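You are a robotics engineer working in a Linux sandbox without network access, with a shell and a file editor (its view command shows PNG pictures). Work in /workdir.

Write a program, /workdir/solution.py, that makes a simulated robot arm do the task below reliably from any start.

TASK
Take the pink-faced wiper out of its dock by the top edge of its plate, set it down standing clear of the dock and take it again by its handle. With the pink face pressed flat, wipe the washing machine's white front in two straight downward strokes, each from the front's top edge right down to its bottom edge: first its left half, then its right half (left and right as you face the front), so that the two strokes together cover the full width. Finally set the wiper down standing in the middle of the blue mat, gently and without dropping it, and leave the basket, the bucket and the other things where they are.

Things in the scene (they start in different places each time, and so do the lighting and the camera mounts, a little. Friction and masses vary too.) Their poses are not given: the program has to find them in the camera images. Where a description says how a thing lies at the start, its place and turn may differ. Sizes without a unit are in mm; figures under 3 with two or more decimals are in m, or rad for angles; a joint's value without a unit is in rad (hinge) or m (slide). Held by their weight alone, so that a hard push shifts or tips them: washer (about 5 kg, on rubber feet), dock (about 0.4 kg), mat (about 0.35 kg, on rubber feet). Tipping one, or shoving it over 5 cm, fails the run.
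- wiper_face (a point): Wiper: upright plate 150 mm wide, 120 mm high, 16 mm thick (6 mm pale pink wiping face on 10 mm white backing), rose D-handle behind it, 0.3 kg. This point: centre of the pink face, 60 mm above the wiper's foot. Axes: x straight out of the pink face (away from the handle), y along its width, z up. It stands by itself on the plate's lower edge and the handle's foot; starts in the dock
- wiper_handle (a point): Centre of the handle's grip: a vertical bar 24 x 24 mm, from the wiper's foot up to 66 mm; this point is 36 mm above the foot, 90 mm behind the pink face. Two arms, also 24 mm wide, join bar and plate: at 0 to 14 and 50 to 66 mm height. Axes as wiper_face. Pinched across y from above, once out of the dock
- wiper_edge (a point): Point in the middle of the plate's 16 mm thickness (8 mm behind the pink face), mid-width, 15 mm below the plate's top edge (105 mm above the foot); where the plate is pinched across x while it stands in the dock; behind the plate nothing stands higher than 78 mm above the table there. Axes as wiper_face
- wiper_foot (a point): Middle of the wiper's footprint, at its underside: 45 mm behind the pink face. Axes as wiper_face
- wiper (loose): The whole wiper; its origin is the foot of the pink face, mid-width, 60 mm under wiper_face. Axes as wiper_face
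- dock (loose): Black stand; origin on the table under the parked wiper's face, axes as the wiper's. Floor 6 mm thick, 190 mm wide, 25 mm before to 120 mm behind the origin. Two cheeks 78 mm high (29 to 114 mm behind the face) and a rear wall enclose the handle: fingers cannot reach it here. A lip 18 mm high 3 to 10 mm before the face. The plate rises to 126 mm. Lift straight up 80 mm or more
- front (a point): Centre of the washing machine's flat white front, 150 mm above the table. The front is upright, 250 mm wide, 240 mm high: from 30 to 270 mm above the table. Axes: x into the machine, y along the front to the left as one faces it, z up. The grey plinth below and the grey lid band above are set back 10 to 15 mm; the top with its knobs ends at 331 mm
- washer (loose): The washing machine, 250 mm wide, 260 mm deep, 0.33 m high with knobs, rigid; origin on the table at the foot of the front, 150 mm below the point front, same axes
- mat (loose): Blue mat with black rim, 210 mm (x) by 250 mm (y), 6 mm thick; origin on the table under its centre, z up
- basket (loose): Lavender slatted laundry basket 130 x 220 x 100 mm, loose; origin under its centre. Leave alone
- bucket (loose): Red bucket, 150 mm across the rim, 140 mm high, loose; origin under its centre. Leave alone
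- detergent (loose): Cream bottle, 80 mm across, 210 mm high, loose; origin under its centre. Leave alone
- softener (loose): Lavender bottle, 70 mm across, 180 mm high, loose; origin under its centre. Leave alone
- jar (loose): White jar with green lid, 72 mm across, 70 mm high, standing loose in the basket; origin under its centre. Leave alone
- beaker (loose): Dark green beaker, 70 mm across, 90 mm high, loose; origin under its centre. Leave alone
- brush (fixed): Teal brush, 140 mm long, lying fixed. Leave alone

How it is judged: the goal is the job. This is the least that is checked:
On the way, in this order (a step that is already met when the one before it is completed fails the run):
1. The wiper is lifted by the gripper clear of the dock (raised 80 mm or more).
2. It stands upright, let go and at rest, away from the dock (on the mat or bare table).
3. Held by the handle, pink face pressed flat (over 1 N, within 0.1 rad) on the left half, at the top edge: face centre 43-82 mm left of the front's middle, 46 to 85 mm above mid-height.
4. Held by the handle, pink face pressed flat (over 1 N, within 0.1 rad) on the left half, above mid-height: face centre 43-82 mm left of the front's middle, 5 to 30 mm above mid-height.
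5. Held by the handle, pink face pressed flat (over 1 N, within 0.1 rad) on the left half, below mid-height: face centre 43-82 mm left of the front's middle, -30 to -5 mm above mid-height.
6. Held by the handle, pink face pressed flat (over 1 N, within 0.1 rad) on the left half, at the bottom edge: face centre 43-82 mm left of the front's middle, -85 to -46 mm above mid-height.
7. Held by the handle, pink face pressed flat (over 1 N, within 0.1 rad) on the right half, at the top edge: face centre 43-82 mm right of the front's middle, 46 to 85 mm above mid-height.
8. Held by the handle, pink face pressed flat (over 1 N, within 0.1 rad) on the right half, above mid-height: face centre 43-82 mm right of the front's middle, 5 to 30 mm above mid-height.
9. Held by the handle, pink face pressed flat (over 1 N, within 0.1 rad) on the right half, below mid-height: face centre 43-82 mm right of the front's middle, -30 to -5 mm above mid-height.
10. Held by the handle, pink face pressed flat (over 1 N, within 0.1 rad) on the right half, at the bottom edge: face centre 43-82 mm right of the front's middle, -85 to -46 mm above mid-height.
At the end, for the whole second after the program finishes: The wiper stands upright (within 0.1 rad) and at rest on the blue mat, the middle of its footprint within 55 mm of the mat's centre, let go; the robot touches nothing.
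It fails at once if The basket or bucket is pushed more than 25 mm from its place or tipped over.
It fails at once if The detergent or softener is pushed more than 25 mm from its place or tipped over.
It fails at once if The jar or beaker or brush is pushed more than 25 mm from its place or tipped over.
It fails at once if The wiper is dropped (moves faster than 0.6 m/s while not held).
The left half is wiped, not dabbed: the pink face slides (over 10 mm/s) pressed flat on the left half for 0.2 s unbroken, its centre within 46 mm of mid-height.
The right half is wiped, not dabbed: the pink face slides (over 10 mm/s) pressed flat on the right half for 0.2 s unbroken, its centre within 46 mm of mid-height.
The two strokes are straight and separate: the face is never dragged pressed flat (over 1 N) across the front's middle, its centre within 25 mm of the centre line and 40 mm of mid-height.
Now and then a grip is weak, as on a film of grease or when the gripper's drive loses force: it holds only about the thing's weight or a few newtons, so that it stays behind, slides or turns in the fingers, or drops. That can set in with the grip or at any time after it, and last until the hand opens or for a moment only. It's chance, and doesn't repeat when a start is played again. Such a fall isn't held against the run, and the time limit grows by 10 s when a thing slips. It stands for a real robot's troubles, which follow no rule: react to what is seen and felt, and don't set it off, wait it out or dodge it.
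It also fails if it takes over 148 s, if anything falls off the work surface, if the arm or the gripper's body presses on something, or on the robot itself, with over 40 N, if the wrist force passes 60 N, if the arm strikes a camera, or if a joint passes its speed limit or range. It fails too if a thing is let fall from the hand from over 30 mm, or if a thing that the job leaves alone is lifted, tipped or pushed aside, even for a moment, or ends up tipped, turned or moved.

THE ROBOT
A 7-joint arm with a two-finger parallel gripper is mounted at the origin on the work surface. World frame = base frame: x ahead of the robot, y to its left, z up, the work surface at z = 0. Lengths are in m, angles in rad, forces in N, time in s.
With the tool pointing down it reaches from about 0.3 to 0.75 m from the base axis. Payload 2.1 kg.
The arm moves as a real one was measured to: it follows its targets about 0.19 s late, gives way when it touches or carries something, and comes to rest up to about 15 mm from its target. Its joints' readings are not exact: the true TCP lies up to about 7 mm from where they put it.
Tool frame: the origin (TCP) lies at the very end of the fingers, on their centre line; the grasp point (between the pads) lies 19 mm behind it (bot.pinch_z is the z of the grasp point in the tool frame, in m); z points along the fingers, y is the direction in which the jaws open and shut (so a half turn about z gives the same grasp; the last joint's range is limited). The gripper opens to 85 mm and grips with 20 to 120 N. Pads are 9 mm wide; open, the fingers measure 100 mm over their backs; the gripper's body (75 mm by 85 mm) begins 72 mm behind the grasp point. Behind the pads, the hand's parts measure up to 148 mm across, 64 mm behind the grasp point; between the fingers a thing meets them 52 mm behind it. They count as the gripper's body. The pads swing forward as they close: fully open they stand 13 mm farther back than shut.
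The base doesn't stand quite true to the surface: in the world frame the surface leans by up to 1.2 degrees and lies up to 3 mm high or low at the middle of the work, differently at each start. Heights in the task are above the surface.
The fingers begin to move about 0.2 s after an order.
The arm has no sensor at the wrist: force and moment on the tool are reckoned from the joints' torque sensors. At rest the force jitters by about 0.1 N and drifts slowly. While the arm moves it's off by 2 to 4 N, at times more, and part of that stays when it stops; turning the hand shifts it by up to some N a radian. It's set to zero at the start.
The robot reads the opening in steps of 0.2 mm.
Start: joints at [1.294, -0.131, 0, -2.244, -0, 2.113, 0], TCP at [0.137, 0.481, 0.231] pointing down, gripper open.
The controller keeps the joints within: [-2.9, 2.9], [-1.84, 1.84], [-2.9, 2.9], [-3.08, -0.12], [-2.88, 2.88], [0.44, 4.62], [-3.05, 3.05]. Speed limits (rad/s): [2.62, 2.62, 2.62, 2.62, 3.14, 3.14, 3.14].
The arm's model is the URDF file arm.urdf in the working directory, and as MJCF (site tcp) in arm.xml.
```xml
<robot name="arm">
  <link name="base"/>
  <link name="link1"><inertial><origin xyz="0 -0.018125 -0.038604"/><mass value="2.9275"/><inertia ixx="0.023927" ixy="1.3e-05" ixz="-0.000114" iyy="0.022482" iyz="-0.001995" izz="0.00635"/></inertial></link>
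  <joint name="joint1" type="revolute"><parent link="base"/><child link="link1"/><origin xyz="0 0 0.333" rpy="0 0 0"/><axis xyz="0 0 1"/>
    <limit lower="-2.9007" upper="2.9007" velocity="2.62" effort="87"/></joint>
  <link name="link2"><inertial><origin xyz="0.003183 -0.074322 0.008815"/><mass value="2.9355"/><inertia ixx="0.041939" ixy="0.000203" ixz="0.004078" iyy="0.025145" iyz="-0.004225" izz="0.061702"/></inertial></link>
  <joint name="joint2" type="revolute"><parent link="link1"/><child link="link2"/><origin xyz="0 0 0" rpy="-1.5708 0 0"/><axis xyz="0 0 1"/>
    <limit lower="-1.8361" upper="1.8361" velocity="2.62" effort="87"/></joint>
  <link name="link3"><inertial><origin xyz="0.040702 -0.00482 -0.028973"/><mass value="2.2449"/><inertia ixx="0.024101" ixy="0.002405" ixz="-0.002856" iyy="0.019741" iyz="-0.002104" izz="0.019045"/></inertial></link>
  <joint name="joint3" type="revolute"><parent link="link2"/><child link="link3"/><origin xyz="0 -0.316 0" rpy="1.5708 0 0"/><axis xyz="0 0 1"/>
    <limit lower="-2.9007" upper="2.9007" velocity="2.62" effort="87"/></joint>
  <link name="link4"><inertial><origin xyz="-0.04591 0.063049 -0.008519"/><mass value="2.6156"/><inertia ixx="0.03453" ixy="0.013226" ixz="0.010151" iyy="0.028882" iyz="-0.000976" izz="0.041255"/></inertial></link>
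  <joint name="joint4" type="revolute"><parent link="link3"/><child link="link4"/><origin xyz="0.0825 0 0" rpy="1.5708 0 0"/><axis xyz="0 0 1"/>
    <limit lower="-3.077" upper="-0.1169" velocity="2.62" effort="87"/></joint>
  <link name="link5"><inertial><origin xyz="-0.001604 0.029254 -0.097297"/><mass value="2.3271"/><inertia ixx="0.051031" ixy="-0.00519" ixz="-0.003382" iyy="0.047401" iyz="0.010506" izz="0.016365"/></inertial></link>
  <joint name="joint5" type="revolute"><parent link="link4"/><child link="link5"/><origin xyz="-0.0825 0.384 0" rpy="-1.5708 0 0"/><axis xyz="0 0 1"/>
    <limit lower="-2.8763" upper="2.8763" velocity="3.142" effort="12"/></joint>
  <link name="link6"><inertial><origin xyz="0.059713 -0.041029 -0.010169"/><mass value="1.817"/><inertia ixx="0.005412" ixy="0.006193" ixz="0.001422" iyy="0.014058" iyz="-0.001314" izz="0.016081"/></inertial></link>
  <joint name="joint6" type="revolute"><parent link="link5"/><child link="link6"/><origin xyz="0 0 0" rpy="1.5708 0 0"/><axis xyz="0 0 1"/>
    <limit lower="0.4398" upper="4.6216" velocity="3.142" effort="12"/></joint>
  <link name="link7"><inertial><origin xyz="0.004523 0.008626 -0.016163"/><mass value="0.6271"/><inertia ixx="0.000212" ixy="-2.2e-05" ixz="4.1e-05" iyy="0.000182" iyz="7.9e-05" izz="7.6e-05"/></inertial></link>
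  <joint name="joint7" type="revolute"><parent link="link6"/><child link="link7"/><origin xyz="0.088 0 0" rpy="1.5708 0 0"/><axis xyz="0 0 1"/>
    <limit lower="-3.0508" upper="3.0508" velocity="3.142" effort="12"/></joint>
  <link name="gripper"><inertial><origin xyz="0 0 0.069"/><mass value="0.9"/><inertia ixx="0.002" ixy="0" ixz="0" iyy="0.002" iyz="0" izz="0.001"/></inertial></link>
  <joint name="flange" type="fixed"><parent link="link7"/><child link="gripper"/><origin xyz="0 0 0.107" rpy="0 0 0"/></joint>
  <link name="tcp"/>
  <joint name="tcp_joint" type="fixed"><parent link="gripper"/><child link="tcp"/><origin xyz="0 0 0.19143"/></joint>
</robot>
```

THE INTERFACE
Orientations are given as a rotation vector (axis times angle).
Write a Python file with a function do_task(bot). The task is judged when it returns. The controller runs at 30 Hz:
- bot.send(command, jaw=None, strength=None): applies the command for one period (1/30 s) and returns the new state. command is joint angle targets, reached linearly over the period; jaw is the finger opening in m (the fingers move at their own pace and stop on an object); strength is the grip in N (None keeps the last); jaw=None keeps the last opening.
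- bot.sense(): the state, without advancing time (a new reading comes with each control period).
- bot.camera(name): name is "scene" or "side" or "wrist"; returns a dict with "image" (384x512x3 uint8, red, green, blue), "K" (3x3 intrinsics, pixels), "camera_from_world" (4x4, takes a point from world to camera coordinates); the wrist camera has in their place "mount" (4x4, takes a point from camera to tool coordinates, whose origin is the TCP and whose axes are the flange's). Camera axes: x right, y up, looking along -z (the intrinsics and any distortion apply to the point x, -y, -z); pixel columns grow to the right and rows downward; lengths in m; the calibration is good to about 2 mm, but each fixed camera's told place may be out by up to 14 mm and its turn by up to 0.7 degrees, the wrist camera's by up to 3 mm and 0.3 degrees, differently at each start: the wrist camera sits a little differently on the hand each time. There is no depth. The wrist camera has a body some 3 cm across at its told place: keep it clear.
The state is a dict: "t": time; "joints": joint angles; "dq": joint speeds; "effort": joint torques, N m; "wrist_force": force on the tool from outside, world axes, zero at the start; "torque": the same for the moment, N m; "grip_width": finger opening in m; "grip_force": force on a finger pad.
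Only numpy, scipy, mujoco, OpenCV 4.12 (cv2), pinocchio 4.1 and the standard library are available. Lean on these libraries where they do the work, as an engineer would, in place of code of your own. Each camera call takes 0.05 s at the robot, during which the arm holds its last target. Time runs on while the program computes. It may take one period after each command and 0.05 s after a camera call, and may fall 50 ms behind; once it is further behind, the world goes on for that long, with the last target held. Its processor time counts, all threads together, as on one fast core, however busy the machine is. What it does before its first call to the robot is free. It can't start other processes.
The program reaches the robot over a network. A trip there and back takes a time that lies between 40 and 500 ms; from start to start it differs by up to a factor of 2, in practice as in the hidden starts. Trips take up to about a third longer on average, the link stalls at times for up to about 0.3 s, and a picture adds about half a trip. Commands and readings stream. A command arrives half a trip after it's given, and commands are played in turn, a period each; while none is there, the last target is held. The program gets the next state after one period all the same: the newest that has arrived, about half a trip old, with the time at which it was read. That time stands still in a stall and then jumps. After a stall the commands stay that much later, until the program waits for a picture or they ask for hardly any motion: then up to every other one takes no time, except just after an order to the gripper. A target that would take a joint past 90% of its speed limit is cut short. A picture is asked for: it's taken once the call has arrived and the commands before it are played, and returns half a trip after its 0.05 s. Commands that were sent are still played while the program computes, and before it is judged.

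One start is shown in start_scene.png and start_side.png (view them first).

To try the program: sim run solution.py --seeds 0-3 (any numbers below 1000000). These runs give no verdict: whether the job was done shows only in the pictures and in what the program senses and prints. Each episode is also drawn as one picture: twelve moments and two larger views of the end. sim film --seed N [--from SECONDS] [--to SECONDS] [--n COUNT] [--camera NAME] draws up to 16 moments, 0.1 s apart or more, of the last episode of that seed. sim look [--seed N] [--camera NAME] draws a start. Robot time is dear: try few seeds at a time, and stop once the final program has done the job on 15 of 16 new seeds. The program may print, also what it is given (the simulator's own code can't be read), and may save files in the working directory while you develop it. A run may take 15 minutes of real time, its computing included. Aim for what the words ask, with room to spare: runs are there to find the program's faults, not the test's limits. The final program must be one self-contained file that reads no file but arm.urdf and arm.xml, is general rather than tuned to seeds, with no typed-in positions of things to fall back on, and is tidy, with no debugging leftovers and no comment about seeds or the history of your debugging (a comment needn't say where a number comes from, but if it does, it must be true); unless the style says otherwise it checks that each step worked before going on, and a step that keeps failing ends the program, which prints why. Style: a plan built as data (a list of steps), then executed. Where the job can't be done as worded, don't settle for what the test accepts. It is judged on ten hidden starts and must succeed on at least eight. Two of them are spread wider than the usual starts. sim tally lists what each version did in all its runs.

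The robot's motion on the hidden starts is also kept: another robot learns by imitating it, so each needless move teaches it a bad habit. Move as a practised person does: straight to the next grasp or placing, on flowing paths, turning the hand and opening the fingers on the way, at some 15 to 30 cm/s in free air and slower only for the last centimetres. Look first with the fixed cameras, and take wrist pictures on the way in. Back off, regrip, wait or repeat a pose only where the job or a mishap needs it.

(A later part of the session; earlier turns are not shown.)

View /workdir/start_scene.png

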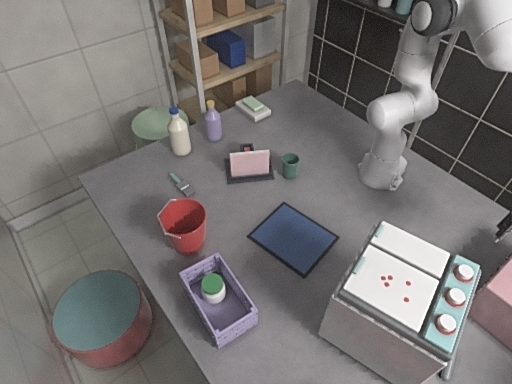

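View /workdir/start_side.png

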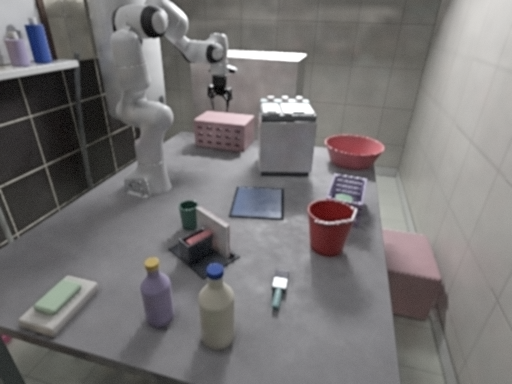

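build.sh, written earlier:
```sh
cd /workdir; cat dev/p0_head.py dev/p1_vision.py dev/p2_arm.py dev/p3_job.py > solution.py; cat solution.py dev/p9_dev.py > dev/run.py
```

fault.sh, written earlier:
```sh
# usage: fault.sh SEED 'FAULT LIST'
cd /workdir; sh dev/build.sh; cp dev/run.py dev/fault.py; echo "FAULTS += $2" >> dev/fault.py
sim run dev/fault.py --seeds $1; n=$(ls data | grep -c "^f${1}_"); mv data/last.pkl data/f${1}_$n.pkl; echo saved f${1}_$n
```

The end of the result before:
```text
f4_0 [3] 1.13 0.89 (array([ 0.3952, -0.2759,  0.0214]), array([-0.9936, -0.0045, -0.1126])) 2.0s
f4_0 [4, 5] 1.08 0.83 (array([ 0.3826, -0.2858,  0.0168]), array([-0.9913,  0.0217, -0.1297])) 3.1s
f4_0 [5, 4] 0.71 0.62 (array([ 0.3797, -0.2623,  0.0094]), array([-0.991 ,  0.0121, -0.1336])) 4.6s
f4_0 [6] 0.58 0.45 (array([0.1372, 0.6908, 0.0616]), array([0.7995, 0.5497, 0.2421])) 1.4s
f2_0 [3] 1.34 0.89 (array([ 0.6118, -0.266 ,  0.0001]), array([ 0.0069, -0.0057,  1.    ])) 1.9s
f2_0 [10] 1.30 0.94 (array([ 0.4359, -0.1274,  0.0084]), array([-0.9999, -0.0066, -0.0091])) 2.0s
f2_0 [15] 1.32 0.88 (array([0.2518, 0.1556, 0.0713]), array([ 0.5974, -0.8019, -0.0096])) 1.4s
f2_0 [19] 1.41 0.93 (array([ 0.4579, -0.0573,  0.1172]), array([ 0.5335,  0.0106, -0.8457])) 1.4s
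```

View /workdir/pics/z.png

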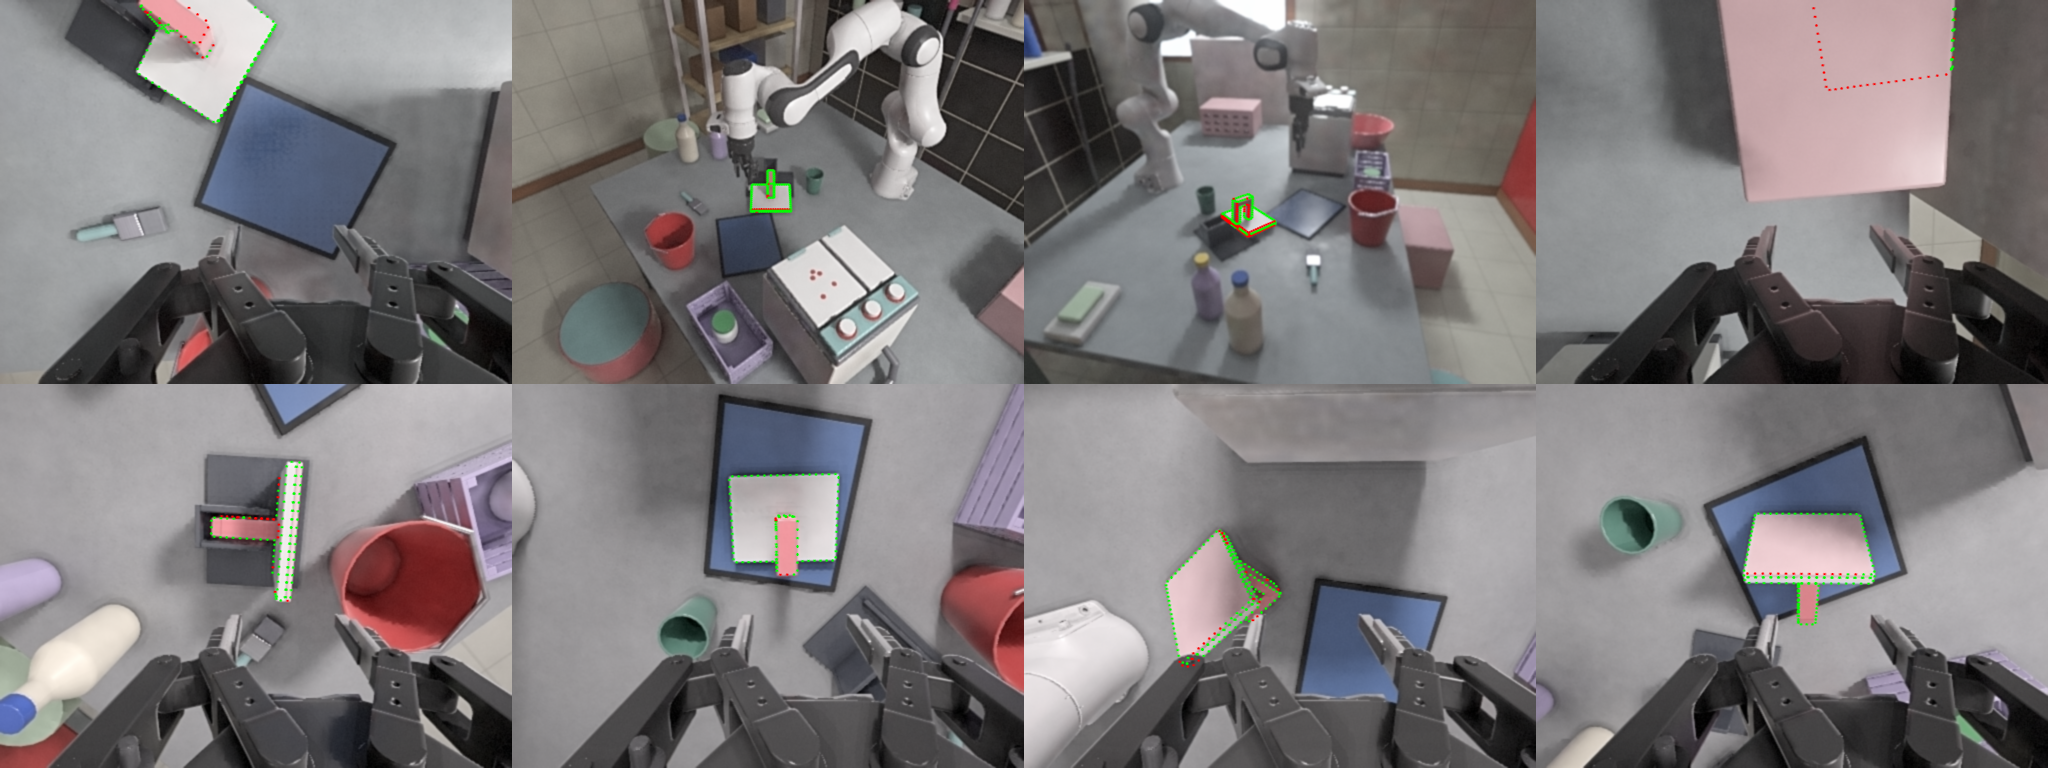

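```bash
cd /workdir && python3 - <<'E'
import sys; sys.path.insert(0,'dev'); from ed import *
between('dev/p3_job.py','    def overlook','        if self.at_dock():\n            self.done.discard','''    def overlook(self):
        """Take the hand, pointing down, to where its camera sees around the wiper."""
        room, middle = Room(self.world), apply(self.wiper, WIPER_MIDDLE) * [1, 1, 0]
        back, inward = -self.world[WASHER][:3, 0], -middle / norm(middle)
        shifts = [0 * X, 0.04 * back, 0.08 * back, 0.12 * back, 0.08 * inward, -0.08 * inward]
        options = [(norm(shift) + height + abs(turn),
                    pose(middle + shift + height * Z, (heading(self.arm.goal) + turn) * Z)
                    @ pose(0.04 * X) @ DOWN)
                   for shift in shifts for height in (0.27, 0.33) for turn in (0, -0.5, 0.5)]
        self.go(min(options, key=lambda option: option[0] + room.cost(option[1]))[1])

    def find(self):
        """Look for the wiper from above, asking the fixed cameras if it is not there."""
        self.untouched = False
        self.wiper = nudged(self.wiper, -apply(self.wiper, WIPER.corners)[:, 2].min() * Z)
        self.overlook()
        view, hand = self.wrist_picture()
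        things = self.world.bodies()
        match = search_wiper([(view, view.pose)], self.wiper, {**things, **hand})
        if match.merit < 0.9:
            views = {name: self.arm.picture(name) for name in ("scene", "side")}
            match = max(match, search_wiper(self.world.cameras(views), self.wiper, things),
                        key=merit)
            if match.merit > 0.6:
                self.wiper = match.poses[0]
            raise Failure("the wiper cannot be made out under the hand")
        self.wiper = match.poses[0]
        self.world.look(view, {**hand, WIPER: self.wiper})
''')
sub('dev/p9_dev.py',[("_say('  search q=%.2f' % r[0], r[1] is not None and (r[1][:3, 3], 'up', r[1][2, :3]))","_say('  search m=%.2f q=%.2f' % r[:2], r.poses and (r.poses[0][:3, 3], 'up', r.poses[0][2, :3]))"),
("_LOG['notes'].append((name, len(_LOG['pics']) - 1, r))","_LOG['notes'].append((name, len(_LOG['pics']) - 1, (r[1], r[2] and r[2][0]) if len(r) == 3 else r))")])
E
sh dev/fault.sh 4 '[("lift it out and over the mat",1,24,0.018,12),("wipe the left half",1,55,0.026,15),("wipe the right half",1,75,0.026,15)]'
```

```text
seed 4: ran (82.91 s, 7.26 s of it while the program computed)
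  peaks (forces smoothed over 0.04 s; joint_speed as a share of its limit): {'wrist_N': 10.42, 'joint_speed': 0.48}
  printed:
    0.0 washer [0.6227 0.1452 1.4949] mat [ 0.606  -0.128   2.6753] dock [ 0.3947 -0.2742  0.881 ] clutter 5
    5.8   wiper q=0.93 [ 0.0004 -0.     -0.0005 -0.0007 -0.0028 -0.0002]
    8.5 FAULT ('lift it out and over the mat', 1, 24, 0.018, 12)
    9.7 s: could not lift it out and over the mat: the wiper slipped out of the fingers
    9.7 > free the hand
    10.7 > find the wiper
    12.9   search m=1.26 q=0.97 (array([ 0.4106, -0.2713,  0.0211]), 'up', array([-0.9936,  0.0074, -0.1126]))
    12.9 > stand the wiper up
    20.6   wiper q=0.87 [-0.0014 -0.001   0.0001  0.0019  0.0015 -0.0052]
    26.0   in hand q=0.81 [-0.0003  0.0004 -0.0008  0.0045 -0.0205  0.0035]
    27.6   down [ 0.0014  0.0013  0.002   0.0063 -0.0052 -0.0013] [-1.3618 -0.5577  3.9356]
    32.4   wiper q=0.87 [ 0.0013  0.0016 -0.0035 -0.0094  0.0009 -0.0037]
    36.6   in hand q=0.89 [ 0.002   0.0002  0.0009 -0.002   0.0006  0.0045]
    38.4 FAULT ('wipe the left half', 1, 55, 0.026, 15)
    39.4 s: could not wipe the left half: the wiper gave way in the fingers
    39.4 > free the hand
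    39.6 s: could not free the hand: the wiper slipped out of the fingers
    39.6 > free the hand
    40.2 > find the wiper
    42.4   search m=1.29 q=0.85 (array([ 0.5027,  0.1331, -0.0028]), 'up', array([0.0077, 0.0043, 1.    ]))
    42.4 > stand the wiper up
    45.0   wiper q=0.87 [ 0.0007  0.0003  0.0022 -0.0024  0.002  -0.0065]
    48.8   in hand q=0.92 [-0.0002  0.0002  0.0008 -0.0013  0.0019  0.0026]
    54.4   in hand q=0.85 [ 0.0002  0.0001 -0.0003 -0.001   0.003  -0.0004]
    54.4   stroke x -0.5..-0.8 y 61.0..63.3 z 221.6..77.2 F 4.7..10.6
    56.9 FAULT ('wipe the right half', 1, 75, 0.026, 15)
    57.6 s: could not wipe the right half: the wiper gave way in the fingers
    57.6 > free the hand
    59.1   in hand q=0.85 [ 0.0384 -0.0005  0.0068  0.0028  0.035  -0.0016]
    60.9   in hand q=0.86 [ 0.0008  0.0003  0.0014  0.0013 -0.0093  0.0012]
    62.5   down [ 0.0005  0.0011 -0.0006  0.0038 -0.0012 -0.0004] [-1.1909 -1.5359  4.3686]
    62.9 > find the wiper
    65.2   search m=1.32 q=0.84 (array([ 0.6898,  0.1428, -0.0045]), 'up', array([-0.0112,  0.0039,  0.9999]))
    65.2 > stand the wiper up
    67.9   wiper q=0.85 [0.0005 0.0019 0.0015 0.0137 0.0022 0.0001]
    72.0   in hand q=0.85 [ 0.0008  0.0002  0.0014 -0.0022  0.0037  0.0007]
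    77.6   in hand q=0.87 [-0.0001 -0.0001  0.0001  0.0011 -0.0007  0.0001]
    77.6   stroke x -0.7..-0.9 y -62.9..-60.4 z 222.4..79.5 F 5.2..10.1
    79.2   down [ 0.0007  0.0004 -0.0004  0.0015 -0.0025  0.0008] [ 0.0646 -1.2874  4.2445]
    81.4   wiper q=0.89 [ 0.0008 -0.0002 -0.0002  0.0013  0.0005  0.0014]
    81.4 final [-0.0014 -0.0011  0.0052] tilt 0.004
    Done: both halves are wiped and the wiper stands on the mat.
seed 4 drawn, picture: /workdir/pics/film_25_4.png
1 run
saved f4_1
```

```bash
cd /workdir && python3 dev/show.py f4_1; sim tally | tail -3
```

View /workdir/pics/film_25_4.png

View /workdir/pics/z.png

```text
version 8, dev/fault.py: 1 runs, on seeds 4; peak wrist force 4 N, highest fall 40 mm, largest shift of a thing to be left alone 0 mm
version 9, dev/fault.py: 1 runs, on seeds 4; peak wrist force 10 N, highest fall 97 mm, largest shift of a thing to be left alone 0 mm
The program as it stands hasn't run.
```

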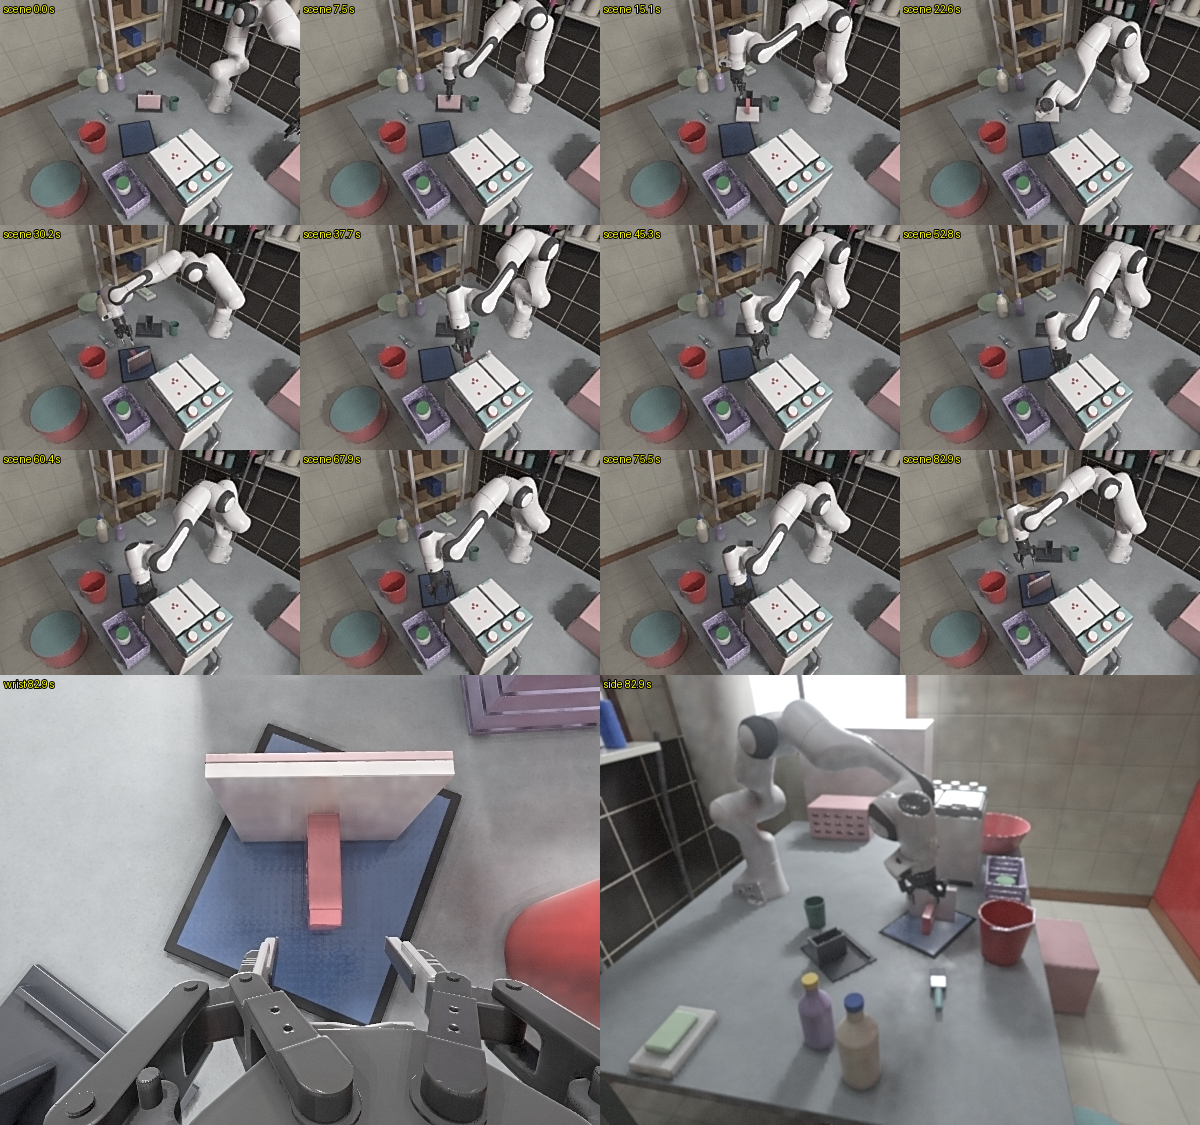

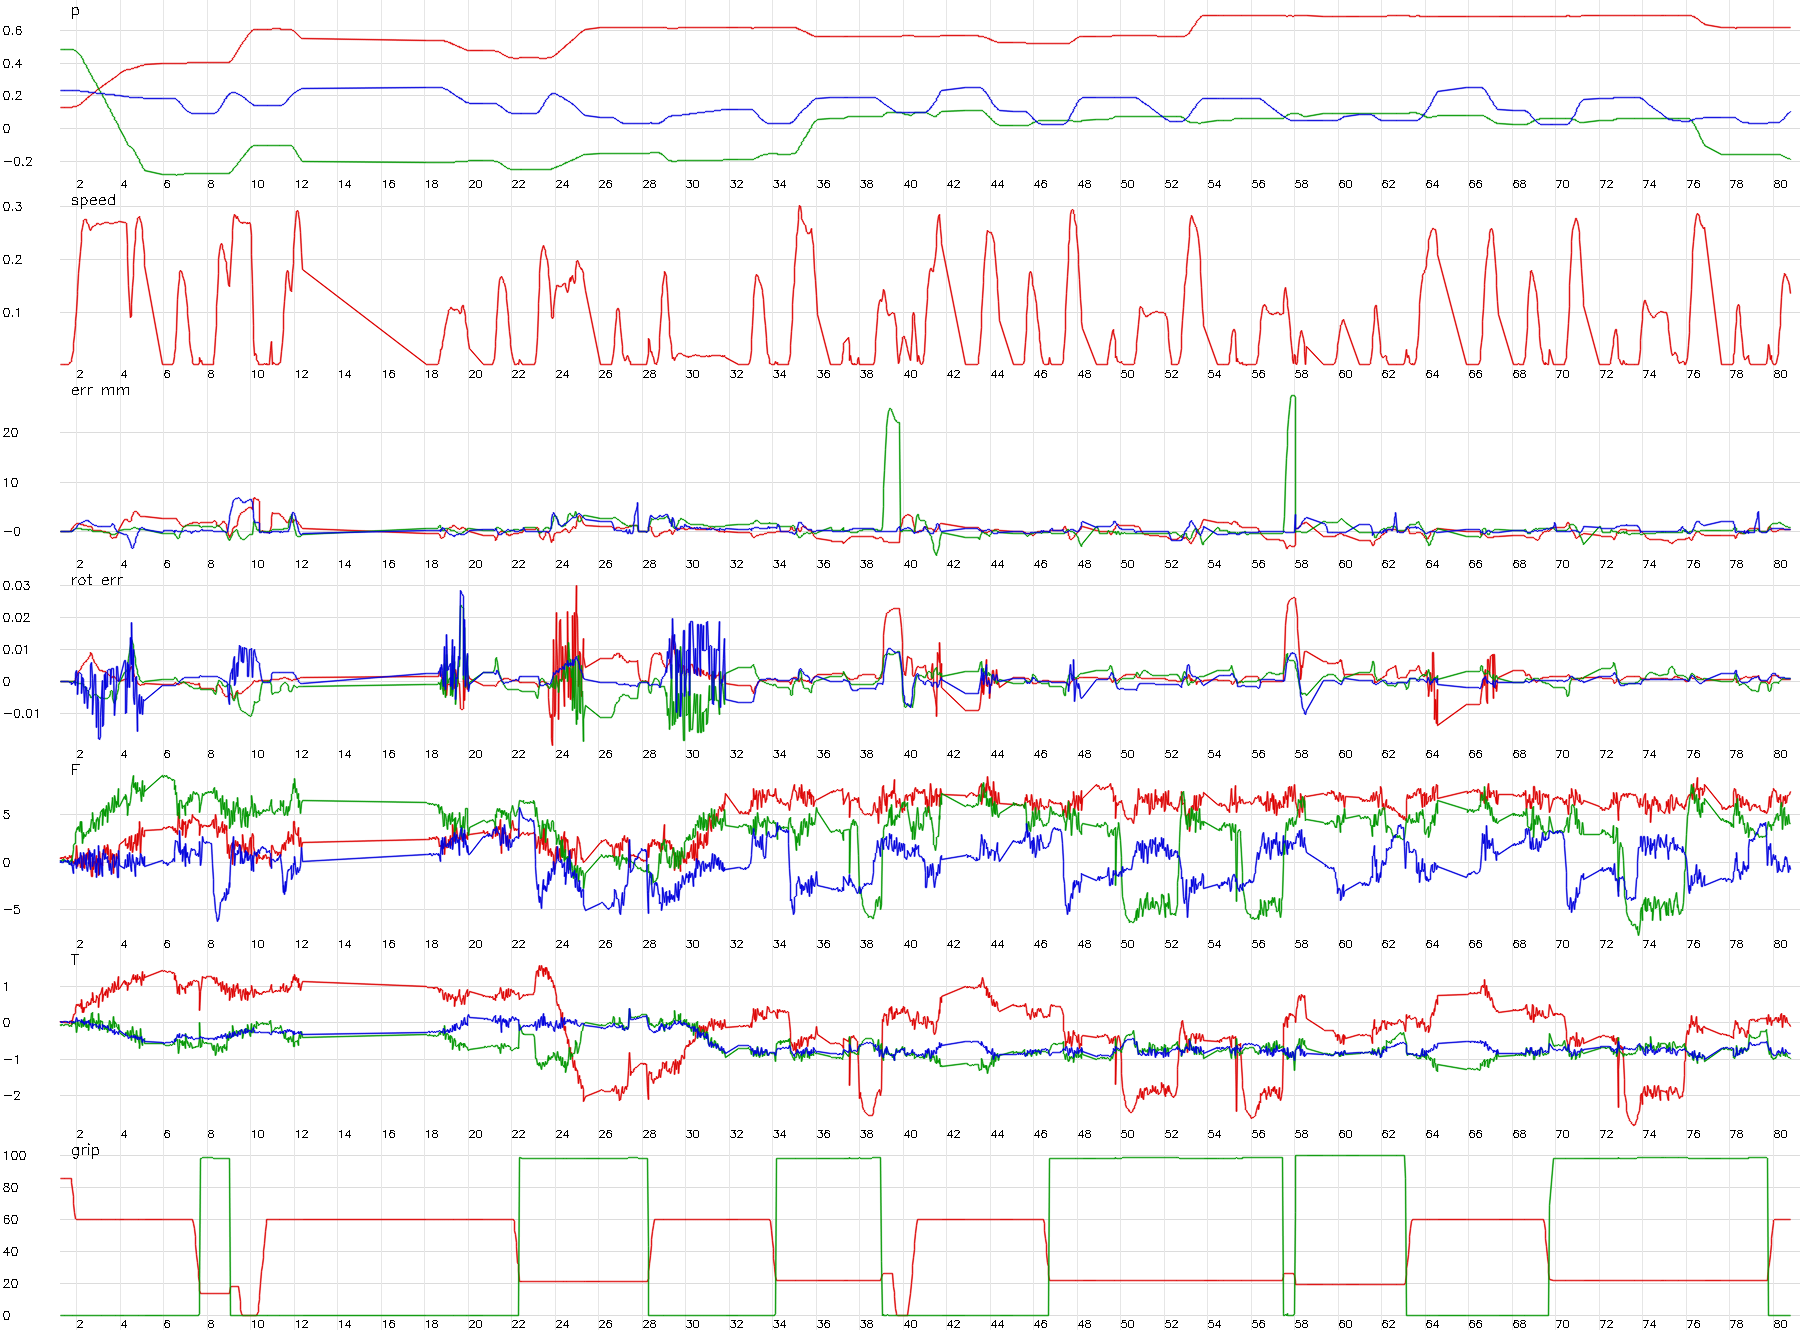

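```bash
cd /workdir && python3 - <<'E'
import sys; sys.path.insert(0,'dev'); from ed import *
sub('dev/p3_job.py',[
('''        self.untouched = True
''','''        self.untouched, self.lost = True, False
'''),
('''            self.forget_grip()
            raise Failure("the wiper slipped''','''            self.forget_grip()
            self.lost = True
            raise Failure("the wiper slipped'''),
('''        """Measure how the wiper sits in the hand; return whether it has moved there."""
        view, hand = self.wrist_picture()
        self.watch()
        quality, seen = wiper_in_hand(view, self.in_hand, hand)
        if quality < 0.45:
            raise Failure("the wiper cannot be made out in the hand")
''','''        """Measure how the wiper sits in the hand; return whether it is seen not to have moved."""
        view, hand = self.wrist_picture()
        self.watch()
        self.unloaded = self.arm.force
        quality, seen = wiper_in_hand(view, self.in_hand, hand)
        if quality < 0.45:
            return False
'''),
('''        self.unloaded = self.arm.force
        return norm(slip[:3]) > 0.007 or abs(slip[4]) > 0.05
''','''        return norm(slip[:3]) < 0.007 and abs(slip[4]) < 0.05
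'''),
('''        if quality < 0.55:
            raise Failure("the wiper is not where it should be")
''','''        self.lost = quality < 0.55
        if self.lost:
            raise Failure("the wiper is not where it should be")
'''),
('''        self.leave = (goal @ pose(-LOOK_DISTANCE * Z), NEAR)
        arm.move([(goal @''','''        arm.move([(goal @'''),
('''        slipped = self.look_at_grip()
''','''        steady = self.look_at_grip()
'''),
("        if slipped and self.stroke or norm(","        if (self.stroke and not steady) or norm("),
("        if self.look_at_grip():\n","        if not self.look_at_grip():\n"),
('''        self.let_go()

    def stand_clear(self):
        self.set_down()
        self.done.add("undocked")
''','''        self.let_go()
        self.done.add("undocked")
'''),
("Job.stand_clear","Job.set_down"),
('''        self.arm.relax()
        self.leave = None
''','''        self.arm.relax()
'''),
('''        """Look for the wiper from above, asking the fixed cameras if it is not there."""
''','''        """Look for a lost wiper from above, asking the fixed cameras if it is not there."""
        if not self.lost:
            return
'''),
('''        self.wiper = match.poses[0]
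        self.world.look(''','''        self.wiper, self.lost = match.poses[0], False
        self.world.look('''),
('''            self.move_to_one_of(self.onward_places(RESTS))
            self.done.add("undocked")
''','''            self.move_to_one_of(self.onward_places(RESTS))
'''),
])
sub('dev/mock.py',[("j.stand_clear()","j.set_down()"),("j.wiper=arm.tool@j.in_hand; return False","j.wiper=arm.tool@j.in_hand; return True"),("j.forget_grip(); j.leave","j.done.add('undocked'); j.forget_grip(); j.leave")])
E
sh dev/build.sh; cat > /tmp/d.py <<'E'
import sys; sys.path.insert(0,'/workdir/dev'); from lib import *
ih=inverse(HANDLE_GRIP.tool)
for s in range(12):
    d=load(f's{s}'); w=World({n:View(d[n]) for n in('scene','side')}); room=Room(w)
    B=inverse(w[WASHER])@w[BASKET]; c=apply(B,BASKET.corners[::2])
    out=[]
    for off,bot in STROKES:
        T=w[WASHER]@pose([0,-off,bot]-FACE)
        out.append((room.gaps([wiper_spheres(T)])[0][2:].min().round(3).item(),room.gaps([placed_spheres(T@HANDLE_GRIP.tool,SHUT_HAND)])[0][2:].min().round(3).item()))
    print(s,w.x[3:6].round(2),'basket',B[:2,3].round(3),'%.2f'%heading(B),out, 'world',w[BASKET][:2,3].round(2),'%.2f'%heading(w[BASKET]))
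E
python3 /tmp/d.py
```

```text
0 [0.63 0.23 1.93] basket [-0.307 -0.106] -1.94 [(0.079, 0.04), (0.08, 0.043), (0.08, 0.045)] world [ 0.83 -0.03] -0.02
1 [0.42 0.16 1.46] basket [-0.117 -0.346] -1.59 [(0.145, 0.157), (0.149, 0.16), (0.152, 0.164)] world [ 0.75 -0.  ] -0.13
2 [0.39 0.27 1.5 ] basket [-0.245 -0.409] 1.29 [(0.261, 0.238), (0.265, 0.241), (0.267, 0.245)] world [ 0.78 -0.01] 2.79
3 [0.52 0.15 1.75] basket [-0.16  -0.272] -1.61 [(0.08, 0.09), (0.084, 0.094), (0.086, 0.097)] world [0.81 0.04] 0.14
4 [0.62 0.15 1.49] basket [-0.016 -0.226] -1.53 [(0.023, 0.055), (0.026, 0.059), (0.029, 0.063)] world [0.85 0.11] -0.03
5 [0.48 0.27 1.6 ] basket [-0.305 -0.324] -1.66 [(0.214, 0.157), (0.217, 0.161), (0.22, 0.164)] world [ 0.81 -0.02] -0.06
6 [0.58 0.11 1.65] basket [-0.147 -0.233] -1.41 [(0.036, 0.052), (0.037, 0.056), (0.039, 0.059)] world [ 0.83 -0.02] 0.24
7 [0.57 0.15 1.56] basket [-0.154 -0.254] -1.41 [(0.053, 0.068), (0.055, 0.072), (0.057, 0.076)] world [ 0.82 -0.01] 0.15
8 [0.46 0.15 1.84] basket [-0.256 -0.287] -2.07 [(0.183, 0.139), (0.186, 0.143), (0.188, 0.146)] world [ 0.8  -0.02] -0.23
9 [0.57 0.15 1.84] basket [-0.185 -0.154] -1.79 [(0.031, 0.004), (0.034, 0.007), (0.037, 0.011)] world [0.77 0.01] 0.05
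10 [0.51 0.19 1.52] basket [-0.131 -0.303] -1.42 [(0.087, 0.114), (0.09, 0.118), (0.093, 0.121)] world [0.81 0.05] 0.10
11 [0.46 0.09 1.47] basket [-0.052 -0.364] 1.45 [(0.164, 0.147), (0.168, 0.146), (0.17, 0.147)] world [0.81 0.  ] 2.92
```

```bash
cd /workdir && cat > dev/gaps.py <<'E'
from lib import *
for n in sys.argv[1:]:
    L=load(n); w=World({p[0]:view(p) for p in L['pics'][:2]}); room=Room(w); names=['table','washer','dock']+['c%d'%b.paint[0] for b in w.clutter]; best={}
    for k in L['ticks']:
        s=k['s']; T=KIN.forward(s['joints']); sp=np.vstack([placed_spheres(T,hand_spheres(s['grip_width'])),forearm_spheres(s['joints'])])
        if s['grip_force']>30 and s['grip_width']>.018: sp=np.vstack([sp,wiper_spheres(T@inverse(HANDLE_GRIP.tool))])
        g=room.gaps([sp])[0][3:]; key=k['step']
        if g.min()<best.get(key,(9,))[0]: best[key]=(g.min(),names[3+g.argmin()],s['t'])
    print(n,[(k[:14],'%.0f %s %.1f'%(v[0]*1e3,v[1],v[2])) for k,v in best.items() if v[0]<.04])
E
python3 dev/gaps.py r9_1 r1_0 r5_0 f4_1 f2_0
```

```text
r9_1 [('line up with t', '33 c11 25.4'), ('wipe the right', '10 c11 29.6'), ('carry it over ', '4 c11 30.7')]
r1_0 [('take it by its', '39 c7 16.7'), ('line up with t', '39 c7 17.9'), ('draw back and ', '40 c7 34.2')]
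r5_0 []
f4_1 [('free the hand', '12 c11 58.5'), ('find the wiper', '17 c11 63.1'), ('take it by its', '17 c11 69.7'), ('line up with t', '16 c11 70.5'), ('wipe the right', '15 c11 74.7'), ('carry it over ', '14 c11 76.1')]
f2_0 [('take the wiper', '7 c7 18.8'), ('lift it out an', '24 c7 19.6')]
```

```bash
cd /workdir && python3 - <<'E'
import sys; sys.path.insert(0,'dev'); from ed import *
sub('dev/p2_arm.py',[("OPENING = 0.060","OPENING = 0.052")])
between('dev/p3_job.py','    def stroke_on','    def line_up','''    def first_clear(self, tools):
        """Index of the first tool pose at which hand and wiper keep clear of the other things."""
        spheres = np.vstack([SHUT_HAND, wiper_spheres(self.in_hand)])
        gaps = Room(self.world).gaps([placed_spheres(T, spheres) for T in tools])[:, 2:].min(1)
        return np.argmax(np.minimum(gaps, 0.015))

    def stroke_on(self, side):
        """Offset and last height of the fullest stroke for which there is room."""
        strokes = [(side * offset, bottom) for offset, bottom in STROKES]
        return strokes[self.first_clear([self.on_front(*stroke) for stroke in strokes])]

''')
sub('dev/p3_job.py',[('''        self.leave = (nudged(bottom, -0.03 * into + 0.012 * up), NEAR)
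''','''        ways_off = [nudged(bottom, rise * up - gap * into) for gap, rise in LIFT_OFFS]
        self.leave = (ways_off[self.first_clear(ways_off)], NEAR)
'''),
('''STROKE_TOP = 0.221
''','''LIFT_OFFS = [(0.03, 0.012), (0.02, 0.025), (0.014, 0.04)]  # back and up, after a stroke
STROKE_TOP = 0.221
''')])
E
sh dev/build.sh; awk 'length>100{print FILENAME": "FNR": "length}' solution.py; python3 -m pyflakes solution.py 2>&1 | head; python3 - <<'E'
import ast,re
s=open('/workdir/solution.py').read(); t=ast.parse(s)
names=set()
for n in ast.walk(t):
    if isinstance(n,(ast.FunctionDef,ast.ClassDef)): names.add(n.name)
    if isinstance(n,ast.Name) and isinstance(n.ctx,ast.Store): names.add(n.id)
    if isinstance(n,ast.Attribute) and isinstance(n.ctx,ast.Store): names.add(n.attr)
print([n for n in names if len(re.findall(r'\b'+n+r'\b',s))<2])
E
sed -n '/^class Job/,$p' solution.py
```

```text
solution.py: 915: 103
solution.py: 1148: 103
solution.py: 1217: 108
['__getitem__', '__call__']
class Job:
    """The skills that the plan's steps call, and what is known and achieved so far."""

    def __init__(self, bot):
        self.arm = Arm(bot, self.watch)
        self.done = set()
        self.world = None
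        self.wiper = None  # its pose when let go, or where it was last held
        self.untouched, self.lost = True, False
        self.grip = self.in_hand = None
        self.place = None  # where it is to be set down
        self.leave = None  # a straight leg with which the next motion must begin
        self.unloaded = np.zeros(3)  # the force reading before a contact
        self.stroke = None  # (milestone, readings) of a stroke still to be confirmed

    # ------------------------------------------------------------ senses

    def watch(self):
        """Notice a lost grip, and record the face during a stroke."""
        if self.grip is None:
            return
        state = self.arm.state
        self.wiper = self.arm.tool @ self.in_hand
        if state["grip_width"] < 0.007:
            self.forget_grip()
            self.lost = True
            raise Failure("the wiper slipped out of the fingers")
        if self.stroke:
            self.stroke[1].append(self.face_reading())

    def face_reading(self):
        """The face's centre in the washer's frame, and the force with which it presses."""
        washer = self.world[WASHER]
        return np.append(apply(inverse(washer) @ self.wiper, FACE),
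                         (self.unloaded - self.arm.force) @ washer[:3, 0])

    def wrist_picture(self):
        view = self.arm.picture("wrist")
        return view, {hand_outline(self.arm.state["grip_width"]): view.tool}

    def look_at_grip(self):
        """Measure how the wiper sits in the hand; return whether it is seen not to have moved."""
        view, hand = self.wrist_picture()
        self.watch()
        self.unloaded = self.arm.force
        quality, seen = wiper_in_hand(view, self.in_hand, hand)
        if quality < 0.45:
            return False
        pinch = inverse(self.in_hand) @ pose(-PINCH * Z)
        slip = difference(seen @ pinch, self.in_hand @ pinch)
        self.hold_as(seen)
        self.world.look(view, {**hand, WIPER: self.wiper})
        return norm(slip[:3]) < 0.007 and abs(slip[4]) < 0.05

    def look_at_wiper(self):
        """Measure the free wiper's pose from close by."""
        view, hand = self.wrist_picture()
        if self.untouched:
            self.world.look(view, hand, docked=True)
            self.wiper = self.world[DOCK] @ DOCK_SEAT
        others = {**self.world.bodies(), **hand}
        quality, seen = refine_wiper(view, view.pose, self.wiper, NEAR_MOVES, others)
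        self.lost = quality < 0.55
        if self.lost:
            raise Failure("the wiper is not where it should be")
        self.wiper = right_way_up(view, view.pose, seen, seen, others)
        if self.wiper is not seen:
            raise Failure("the wiper is the other way up")
        if not self.untouched:
            self.world.look(view, {**hand, WIPER: seen})

    def confirm_stroke(self):
        """A stroke counts if the face bore on the front, in line, from top to bottom."""
        milestone, readings = self.stroke
        self.stroke = None
        _, y, z, force = np.transpose(readings)
        end = np.argmax(z < 0.090) + 1
        if z[0] < 0.210 or end == 1:
            raise Failure("the stroke fell short of an edge")
        if force[:end].min() < 1.5 or np.abs(np.abs(y[:end]) - 0.0625).max() > 0.0125:
            raise Failure("the face did not stay pressed and in line")
        self.done.add(milestone)

    def stands(self):
        return (inverse(self.world.table()) @ self.wiper)[2, 2] > np.cos(0.1)

    def at_dock(self):
        return DOCK.distance(apply(inverse(self.world[DOCK]) @ self.wiper, WIPER_POINTS)).min() < 0.012

    # ------------------------------------------------------------ hand and motion

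    def hold_as(self, in_hand):
        self.in_hand = in_hand
        self.wiper = self.arm.tool @ in_hand
        self.arm.loads["weight"] = (WEIGHT * Z, apply(in_hand, WIPER_MIDDLE))

    def forget_grip(self):
        self.grip = self.in_hand = self.stroke = None
        self.arm.loads.clear()

    def go(self, goal, arrive=None):
        room = Room(self.world, None if self.grip else self.wiper)
        legs, blend = room.route(self.arm, goal, self.in_hand, self.leave, arrive)
        self.leave = None
        self.arm.move(legs, blend)

    def close(self):
        self.arm.jaw = 0.0

    def let_go(self):
        """Open the hand; the next motion begins by drawing the fingers back."""
        depth = 0.05 if self.grip and self.grip.width < HANDLE_GRIP.width else 0.065
        self.forget_grip()
        self.arm.jaw = OPENING
        self.arm.relax()
        self.arm.hold(0.1)
        self.leave = (self.arm.goal @ pose(-depth * Z), NEAR)

    def places(self, rest, turns, offsets):
        """Poses on the mat as (cost, pose); the middle and the washer's heading are best."""
        mat, room = self.world[MAT], Room(self.world)
        facing = mat @ pose(MAT_TOP * Z, (heading(self.world[WASHER]) - heading(mat)) * Z)
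        poses = [(0.4 * abs(turn) + 12 * norm(offset), facing @ pose(offset, turn * Z) @ rest)
                 for offset in offsets for turn in turns]
        gaps = room.gaps([wiper_spheres(T) for _, T in poses])[:, 1:].min(1)
        return [option for option, gap in zip(poses, gaps) if gap > 0.012]

    # ------------------------------------------------------------ skills

    def survey(self):
        self.world = World({name: self.arm.picture(name) for name in ("scene", "side")})
        self.wiper = self.world[DOCK] @ DOCK_SEAT
        self.done.add("surveyed")

    def take(self, grips):
        """Go in to the easiest of the grips, looking on the way, and close the hand."""
        arm, room = self.arm, Room(self.world)
        grip = min(grips, key=lambda g: (room.cost(self.wiper @ g.tool),
                                         norm(difference(self.wiper @ g.tool, arm.goal)[3:])))
        self.go(self.wiper @ grip.tool @ pose(-LOOK_DISTANCE * Z))
        self.look_at_wiper()
        goal = self.wiper @ grip.tool
        self.untouched = False
        arm.move([(goal @ pose(-0.012 * Z), NEAR), (goal, SLOW)], 0.45, at_end=self.close)
        firm = arm.hold(1.6, lambda: arm.state["grip_force"] > 0.4 * GRIP_STRENGTH)
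        if not firm or abs(arm.state["grip_width"] - grip.width) > 0.006:
            raise Failure("the fingers have no firm hold")
        self.grip = grip
        self.hold_as(inverse(grip.tool))
        lift = DOCK_LIFT if "undocked" not in self.done or self.at_dock() else 0.03
        self.leave = (nudged(goal, lift * Z), 0.2)

    def carry_to_mat(self, final):
        """Bring the wiper over a standing place where the hand has room at its handle."""
        room, best = Room(self.world), (np.inf, None)
        step = 0.012 if final else 0.035
        options = self.places(STANDING, spread(0.9, 0.3), [0 * X, step * X, -step * X, step * Y, -step * Y])
        for cost, T in sorted(options, key=lambda option: option[0]):
            if cost < best[0]:
                cost += room.cost(T @ inverse(self.in_hand))
                cost += 0 if final else room.cost(T @ HANDLE_GRIP.tool)
                best = min(best, (cost, T), key=lambda option: option[0])
        if best[1] is None:
            raise Failure("the hand has no room on the mat")
        self.carry_to(best[1])

    def carry_to(self, place):
        """Hover over a place and check the grip there."""
        self.go(nudged(place, HOVER * Z) @ inverse(self.in_hand))
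        on_mat = inverse(self.world[MAT]) @ place
        steady = self.look_at_grip()
        self.place = self.world[MAT] @ on_mat
        if (self.stroke and not steady) or norm(difference(self.wiper, self.place)[3:]) > 0.4:
            raise Failure("the wiper moved in the fingers")
        if self.stroke:
            self.confirm_stroke()

    def set_down(self):
        """Lower the wiper until its weight is felt to rest, and let go."""
        arm = self.arm
        goal = self.place @ inverse(self.in_hand)

        def rests():
            relief, height = (arm.force - self.unloaded)[2], arm.tool[2, 3] - goal[2, 3]
            stopped = arm.speed < 0.005 and relief > (3.5 if height < 0.007 else 8)
            return stopped or height < -0.012  # a weak grip slides on down the resting wiper

        legs = [(nudged(goal, 0.006 * Z), 0.1), (nudged(goal, -0.005 * Z), 0.025),
                (nudged(goal, -0.025 * Z), 0.008)]
        if not arm.move(legs, 0.4, until=rests):
            raise Failure("the wiper did not come to rest")
        self.let_go()
        self.done.add("undocked")

    def on_front(self, offset, height, gap=0.0):
        """Tool pose that holds the face flat before the front."""
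        return self.world[WASHER] @ pose([-gap, offset, height] - FACE) @ inverse(self.in_hand)

    def first_clear(self, tools):
        """Index of the first tool pose at which hand and wiper keep clear of the other things."""
        spheres = np.vstack([SHUT_HAND, wiper_spheres(self.in_hand)])
        gaps = Room(self.world).gaps([placed_spheres(T, spheres) for T in tools])[:, 2:].min(1)
        return np.argmax(np.minimum(gaps, 0.015))

    def stroke_on(self, side):
        """Offset and last height of the fullest stroke for which there is room."""
        strokes = [(side * offset, bottom) for offset, bottom in STROKES]
        return strokes[self.first_clear([self.on_front(*stroke) for stroke in strokes])]

    def line_up(self, side):
        """Bring the face before the top of a half, and check the grip there."""
        offset, _ = self.stroke_on(side)
        self.go(self.on_front(offset, STROKE_TOP, STANDOFF),
                self.on_front(offset, STROKE_TOP - 0.008, STANDOFF + 0.016))
        if not self.look_at_grip():
            raise Failure("the wiper moved in the fingers")
        if self.stroke:
            self.confirm_stroke()

    def wipe(self, side, milestone):
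        """Press the face on the front and slide it straight down."""
        arm, washer = self.arm, self.world[WASHER]
        into, up, face = washer[:3, 0], washer[:3, 2], apply(self.in_hand, FACE)
        offset, height = self.stroke_on(side)
        arm.move([(self.on_front(offset, STROKE_TOP), SLOW)], 0.35)
        arm.loads["contact"] = (PRESS * into, face)
        if not arm.hold(1.5, lambda: self.face_reading()[3] > 0.5 * PRESS and arm.speed < 0.01):
            raise Failure("the face is not felt to bear on the front")
        depth = self.face_reading()[0]
        if abs(depth) > 0.012:
            raise Failure("the face bears where the front is not")
        self.stroke = (milestone, [self.face_reading()])
        arm.loads["contact"] = (PRESS * into - DRAG * up, face)
        bottom = self.on_front(offset, height, -depth)
        if arm.move([(bottom, 0.1)], until=lambda: self.face_reading()[0] > depth + 0.01):
            raise Failure("the wiper gave way in the fingers")
        arm.hold(0.1)
        del arm.loads["contact"]
        ways_off = [nudged(bottom, rise * up - gap * into) for gap, rise in LIFT_OFFS]
        self.leave = (ways_off[self.first_clear(ways_off)], NEAR)

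    def withdraw(self):
        """Draw the hand back and see that the wiper stands in the middle of the mat."""
        self.leave = None
        self.arm.move([(self.arm.goal @ pose(-LOOK_DISTANCE * Z), NEAR)])
        self.look_at_wiper()
        if not self.parked():
            raise Failure("the wiper does not stand in the middle of the mat")

    def parked(self):
        foot = apply(inverse(self.world[MAT]) @ self.wiper, FOOT)
        return self.stands() and norm(foot[:2]) < 0.03

    # ------------------------------------------------------------ recovery

    def free_hand(self):
        """Put down a wiper that sits badly in the hand, the way it now leans, and open."""
        self.stroke = None
        self.world.doubt()
        if self.grip is None:
            if self.arm.jaw < OPENING:
                self.let_go()
            return
        self.arm.relax()
        self.look_at_grip()
        rest = max(RESTS, key=lambda T: T[2, :3] @ self.wiper[2, :3])
        self.move_to_one_of(self.places_below(rest) + self.onward_places([rest]))

    def places_below(self, rest):
        """The standing pose straight under the hand, if it can be taken from there again."""
        if rest is not STANDING:
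            return []
        room, table = Room(self.world), self.world.table()
        pinch = apply(inverse(self.in_hand), -PINCH * Z)
        spot = apply(inverse(table) @ self.wiper, pinch) * [1, 1, 0]
        T = table @ pose(spot, heading(self.wiper) * Z) @ pose(-pinch * [1, 1, 0])
        washer = self.world[WASHER]
        overlap = apply(inverse(washer) @ T, WIPER_POINTS)[:, 0].max() + 0.003
        T = nudged(T, -np.clip(overlap, 0, 0.04) * washer[:3, 0])
        if MAT.distance(apply(inverse(self.world[MAT]) @ T, WIPER_POINTS)).min() < 0.002:
            T = nudged(T, MAT_TOP * Z)
        gaps = room.gaps([wiper_spheres(T)])[0]
        usable = room.cost(T @ inverse(self.in_hand)) + room.cost(T @ HANDLE_GRIP.tool) < np.inf
        return [T] if usable and gaps[1] > 0 and gaps[2:].min() > 0.015 else []

    @cached_property
    def regrasps(self):
        """Places on the mat, and the cost from each, and from each rescue grip, to a wiper
        that stands with its handle free."""
        room = Room(self.world)
        offsets = [0 * X, -0.04 * X, 0.04 * Y, -0.04 * Y]
        options = [(rest, *option) for rest in RESTS
                   for option in self.places(rest, np.arange(-6, 6) * np.pi / 6, offsets)]
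        grasp = np.array([[room.cost(T @ grip.tool) for grip in RESCUE_GRIPS] for *_, T in options])
        togo = np.array([cost + room.cost(T @ HANDLE_GRIP.tool) if rest is STANDING else np.inf
                         for rest, cost, T in options])
        for _ in range(3):
            onward = (grasp + togo[:, None]).min(0)
            togo = np.minimum(togo, 3 + (grasp + onward).min(1))
        return [(rest, T, cost) for (rest, _, T), cost in zip(options, togo)], onward

    def onward_places(self, rests):
        """Places for a wiper held like this, the most useful first."""
        room = Room(self.world)
        options = [(min(togo, 50) + room.cost(T @ inverse(self.in_hand))
                    + 0.15 * norm(difference(T, self.wiper)[3:]), T)
                   for rest, T, togo in self.regrasps[0]
                   if any(rest is r for r in rests)]
        return [T for cost, T in sorted(options, key=lambda option: option[0])[:8] if cost < np.inf]

    def move_to_one_of(self, places):
        """Set the wiper down at the first of the places to which there is a way."""
        room = Room(self.world)
        for T in places:
            try:
                room.route(self.arm, nudged(T, HOVER * Z) @ inverse(self.in_hand), self.in_hand,
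                           self.leave)
            except Failure:
                continue
            self.carry_to(T)
            self.set_down()
            return
        raise Failure("there is no place to put the wiper down")

    def overlook(self):
        """Take the hand, pointing down, to where its camera sees around the wiper."""
        room, middle = Room(self.world), apply(self.wiper, WIPER_MIDDLE) * [1, 1, 0]
        back, inward = -self.world[WASHER][:3, 0], -middle / norm(middle)
        shifts = [0 * X, 0.04 * back, 0.08 * back, 0.12 * back, 0.08 * inward, -0.08 * inward]
        options = [(norm(shift) + height + abs(turn),
                    pose(middle + shift + height * Z, (heading(self.arm.goal) + turn) * Z)
                    @ pose(0.04 * X) @ DOWN)
                   for shift in shifts for height in (0.27, 0.33) for turn in (0, -0.5, 0.5)]
        self.go(min(options, key=lambda option: option[0] + room.cost(option[1]))[1])

    def find(self):
        """Look for a lost wiper from above, asking the fixed cameras if it is not there."""
        if not self.lost:
            return
        self.untouched = False
        self.wiper = nudged(self.wiper, -apply(self.wiper, WIPER.corners)[:, 2].min() * Z)
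        self.overlook()
        view, hand = self.wrist_picture()
        things = self.world.bodies()
        match = search_wiper([(view, view.pose)], self.wiper, {**things, **hand})
        if match.merit < 0.9:
            views = {name: self.arm.picture(name) for name in ("scene", "side")}
            match = max(match, search_wiper(self.world.cameras(views), self.wiper, things),
                        key=merit)
            if match.merit > 0.6:
                self.wiper = match.poses[0]
            raise Failure("the wiper cannot be made out under the hand")
        self.wiper, self.lost = match.poses[0], False
        self.world.look(view, {**hand, WIPER: self.wiper})
        if self.at_dock():
            self.done.discard("undocked")
        if {"left wiped", "right wiped"} <= self.done and self.parked():
            self.done.add("parked")

    def graspable(self):
        """Whether the plan can go on with the wiper as it is."""
        room = Room(self.world)
        if "undocked" in self.done:
            return self.stands() and room.cost(self.wiper @ HANDLE_GRIP.tool) < np.inf
        return self.wiper[2, 2] > 0.85 and (self.at_dock() or min(
            room.cost(self.wiper @ grip.tool) for grip in EDGE_GRIPS) < np.inf)

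    def stand_up(self):
        """Turn a fallen wiper over, one regrasp at a time, until the plan can take it."""
        for _ in range(4):
            if "parked" in self.done or self.graspable():
                return
            room = Room(self.world)
            costs = self.regrasps[1] + [room.cost(self.wiper @ grip.tool) for grip in RESCUE_GRIPS]
            grip = next((RESCUE_GRIPS[k] for k in np.argsort(costs)
                         if costs[k] < np.inf and self.can_get_to(RESCUE_GRIPS[k])), None)
            if grip is None:
                raise Failure("the wiper lies where the hand cannot take it")
            self.take([grip])
            self.move_to_one_of(self.onward_places(RESTS))
        raise Failure("the wiper will not stand")

    def can_get_to(self, grip):
        try:
            Room(self.world, self.wiper).route(
                self.arm, self.wiper @ grip.tool @ pose(-LOOK_DISTANCE * Z), leave=self.leave)
        except Failure:
            return False
        return True


# ---------------------------------------------------------------- the plan

# A step is skipped once its milestone is done. After a failure the recovery steps run,
# and then the plan again.
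Step = namedtuple("Step", "name milestone skill arguments", defaults=[()])

PLAN = [
    Step("look over the table", "surveyed", Job.survey),
    Step("take the wiper by its top edge", "undocked", Job.take, (EDGE_GRIPS,)),
    Step("lift it out and over the mat", "undocked", Job.carry_to_mat, (False,)),
    Step("stand it clear of the dock", "undocked", Job.set_down),
    Step("take it by its handle", "parked", Job.take, ([HANDLE_GRIP],)),
    Step("line up with the left half", "left wiped", Job.line_up, (LEFT,)),
    Step("wipe the left half", "left wiped", Job.wipe, (LEFT, "left wiped")),
    Step("line up with the right half", "right wiped", Job.line_up, (RIGHT,)),
    Step("wipe the right half", "right wiped", Job.wipe, (RIGHT, "right wiped")),
    Step("carry it over the mat", "parked", Job.carry_to_mat, (True,)),
    Step("stand it on the mat", "parked", Job.set_down),
    Step("draw back and check", "parked", Job.withdraw),
]
RECOVERY = [
    Step("free the hand", None, Job.free_hand),
    Step("find the wiper", None, Job.find),
    Step("stand the wiper up", None, Job.stand_up),
]
TRIES = 4


def do_task(bot):
    job, steps, failures = Job(bot), deque(PLAN), Counter()
    while steps:
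        step = steps.popleft()
        if step.milestone in job.done:
            continue
        try:
            step.skill(job, *step.arguments)
        except Failure as why:
            print(f"{job.arm.state['t']:.1f} s: could not {step.name}: {why}")
            failures[step.name] += 1
            if failures[step.name] == TRIES:
                print(f"Stopped after {TRIES} tries.")
                return
            steps = deque((RECOVERY if "surveyed" in job.done else []) + PLAN)
    print("Done: both halves are wiped and the wiper stands on the mat.")
```

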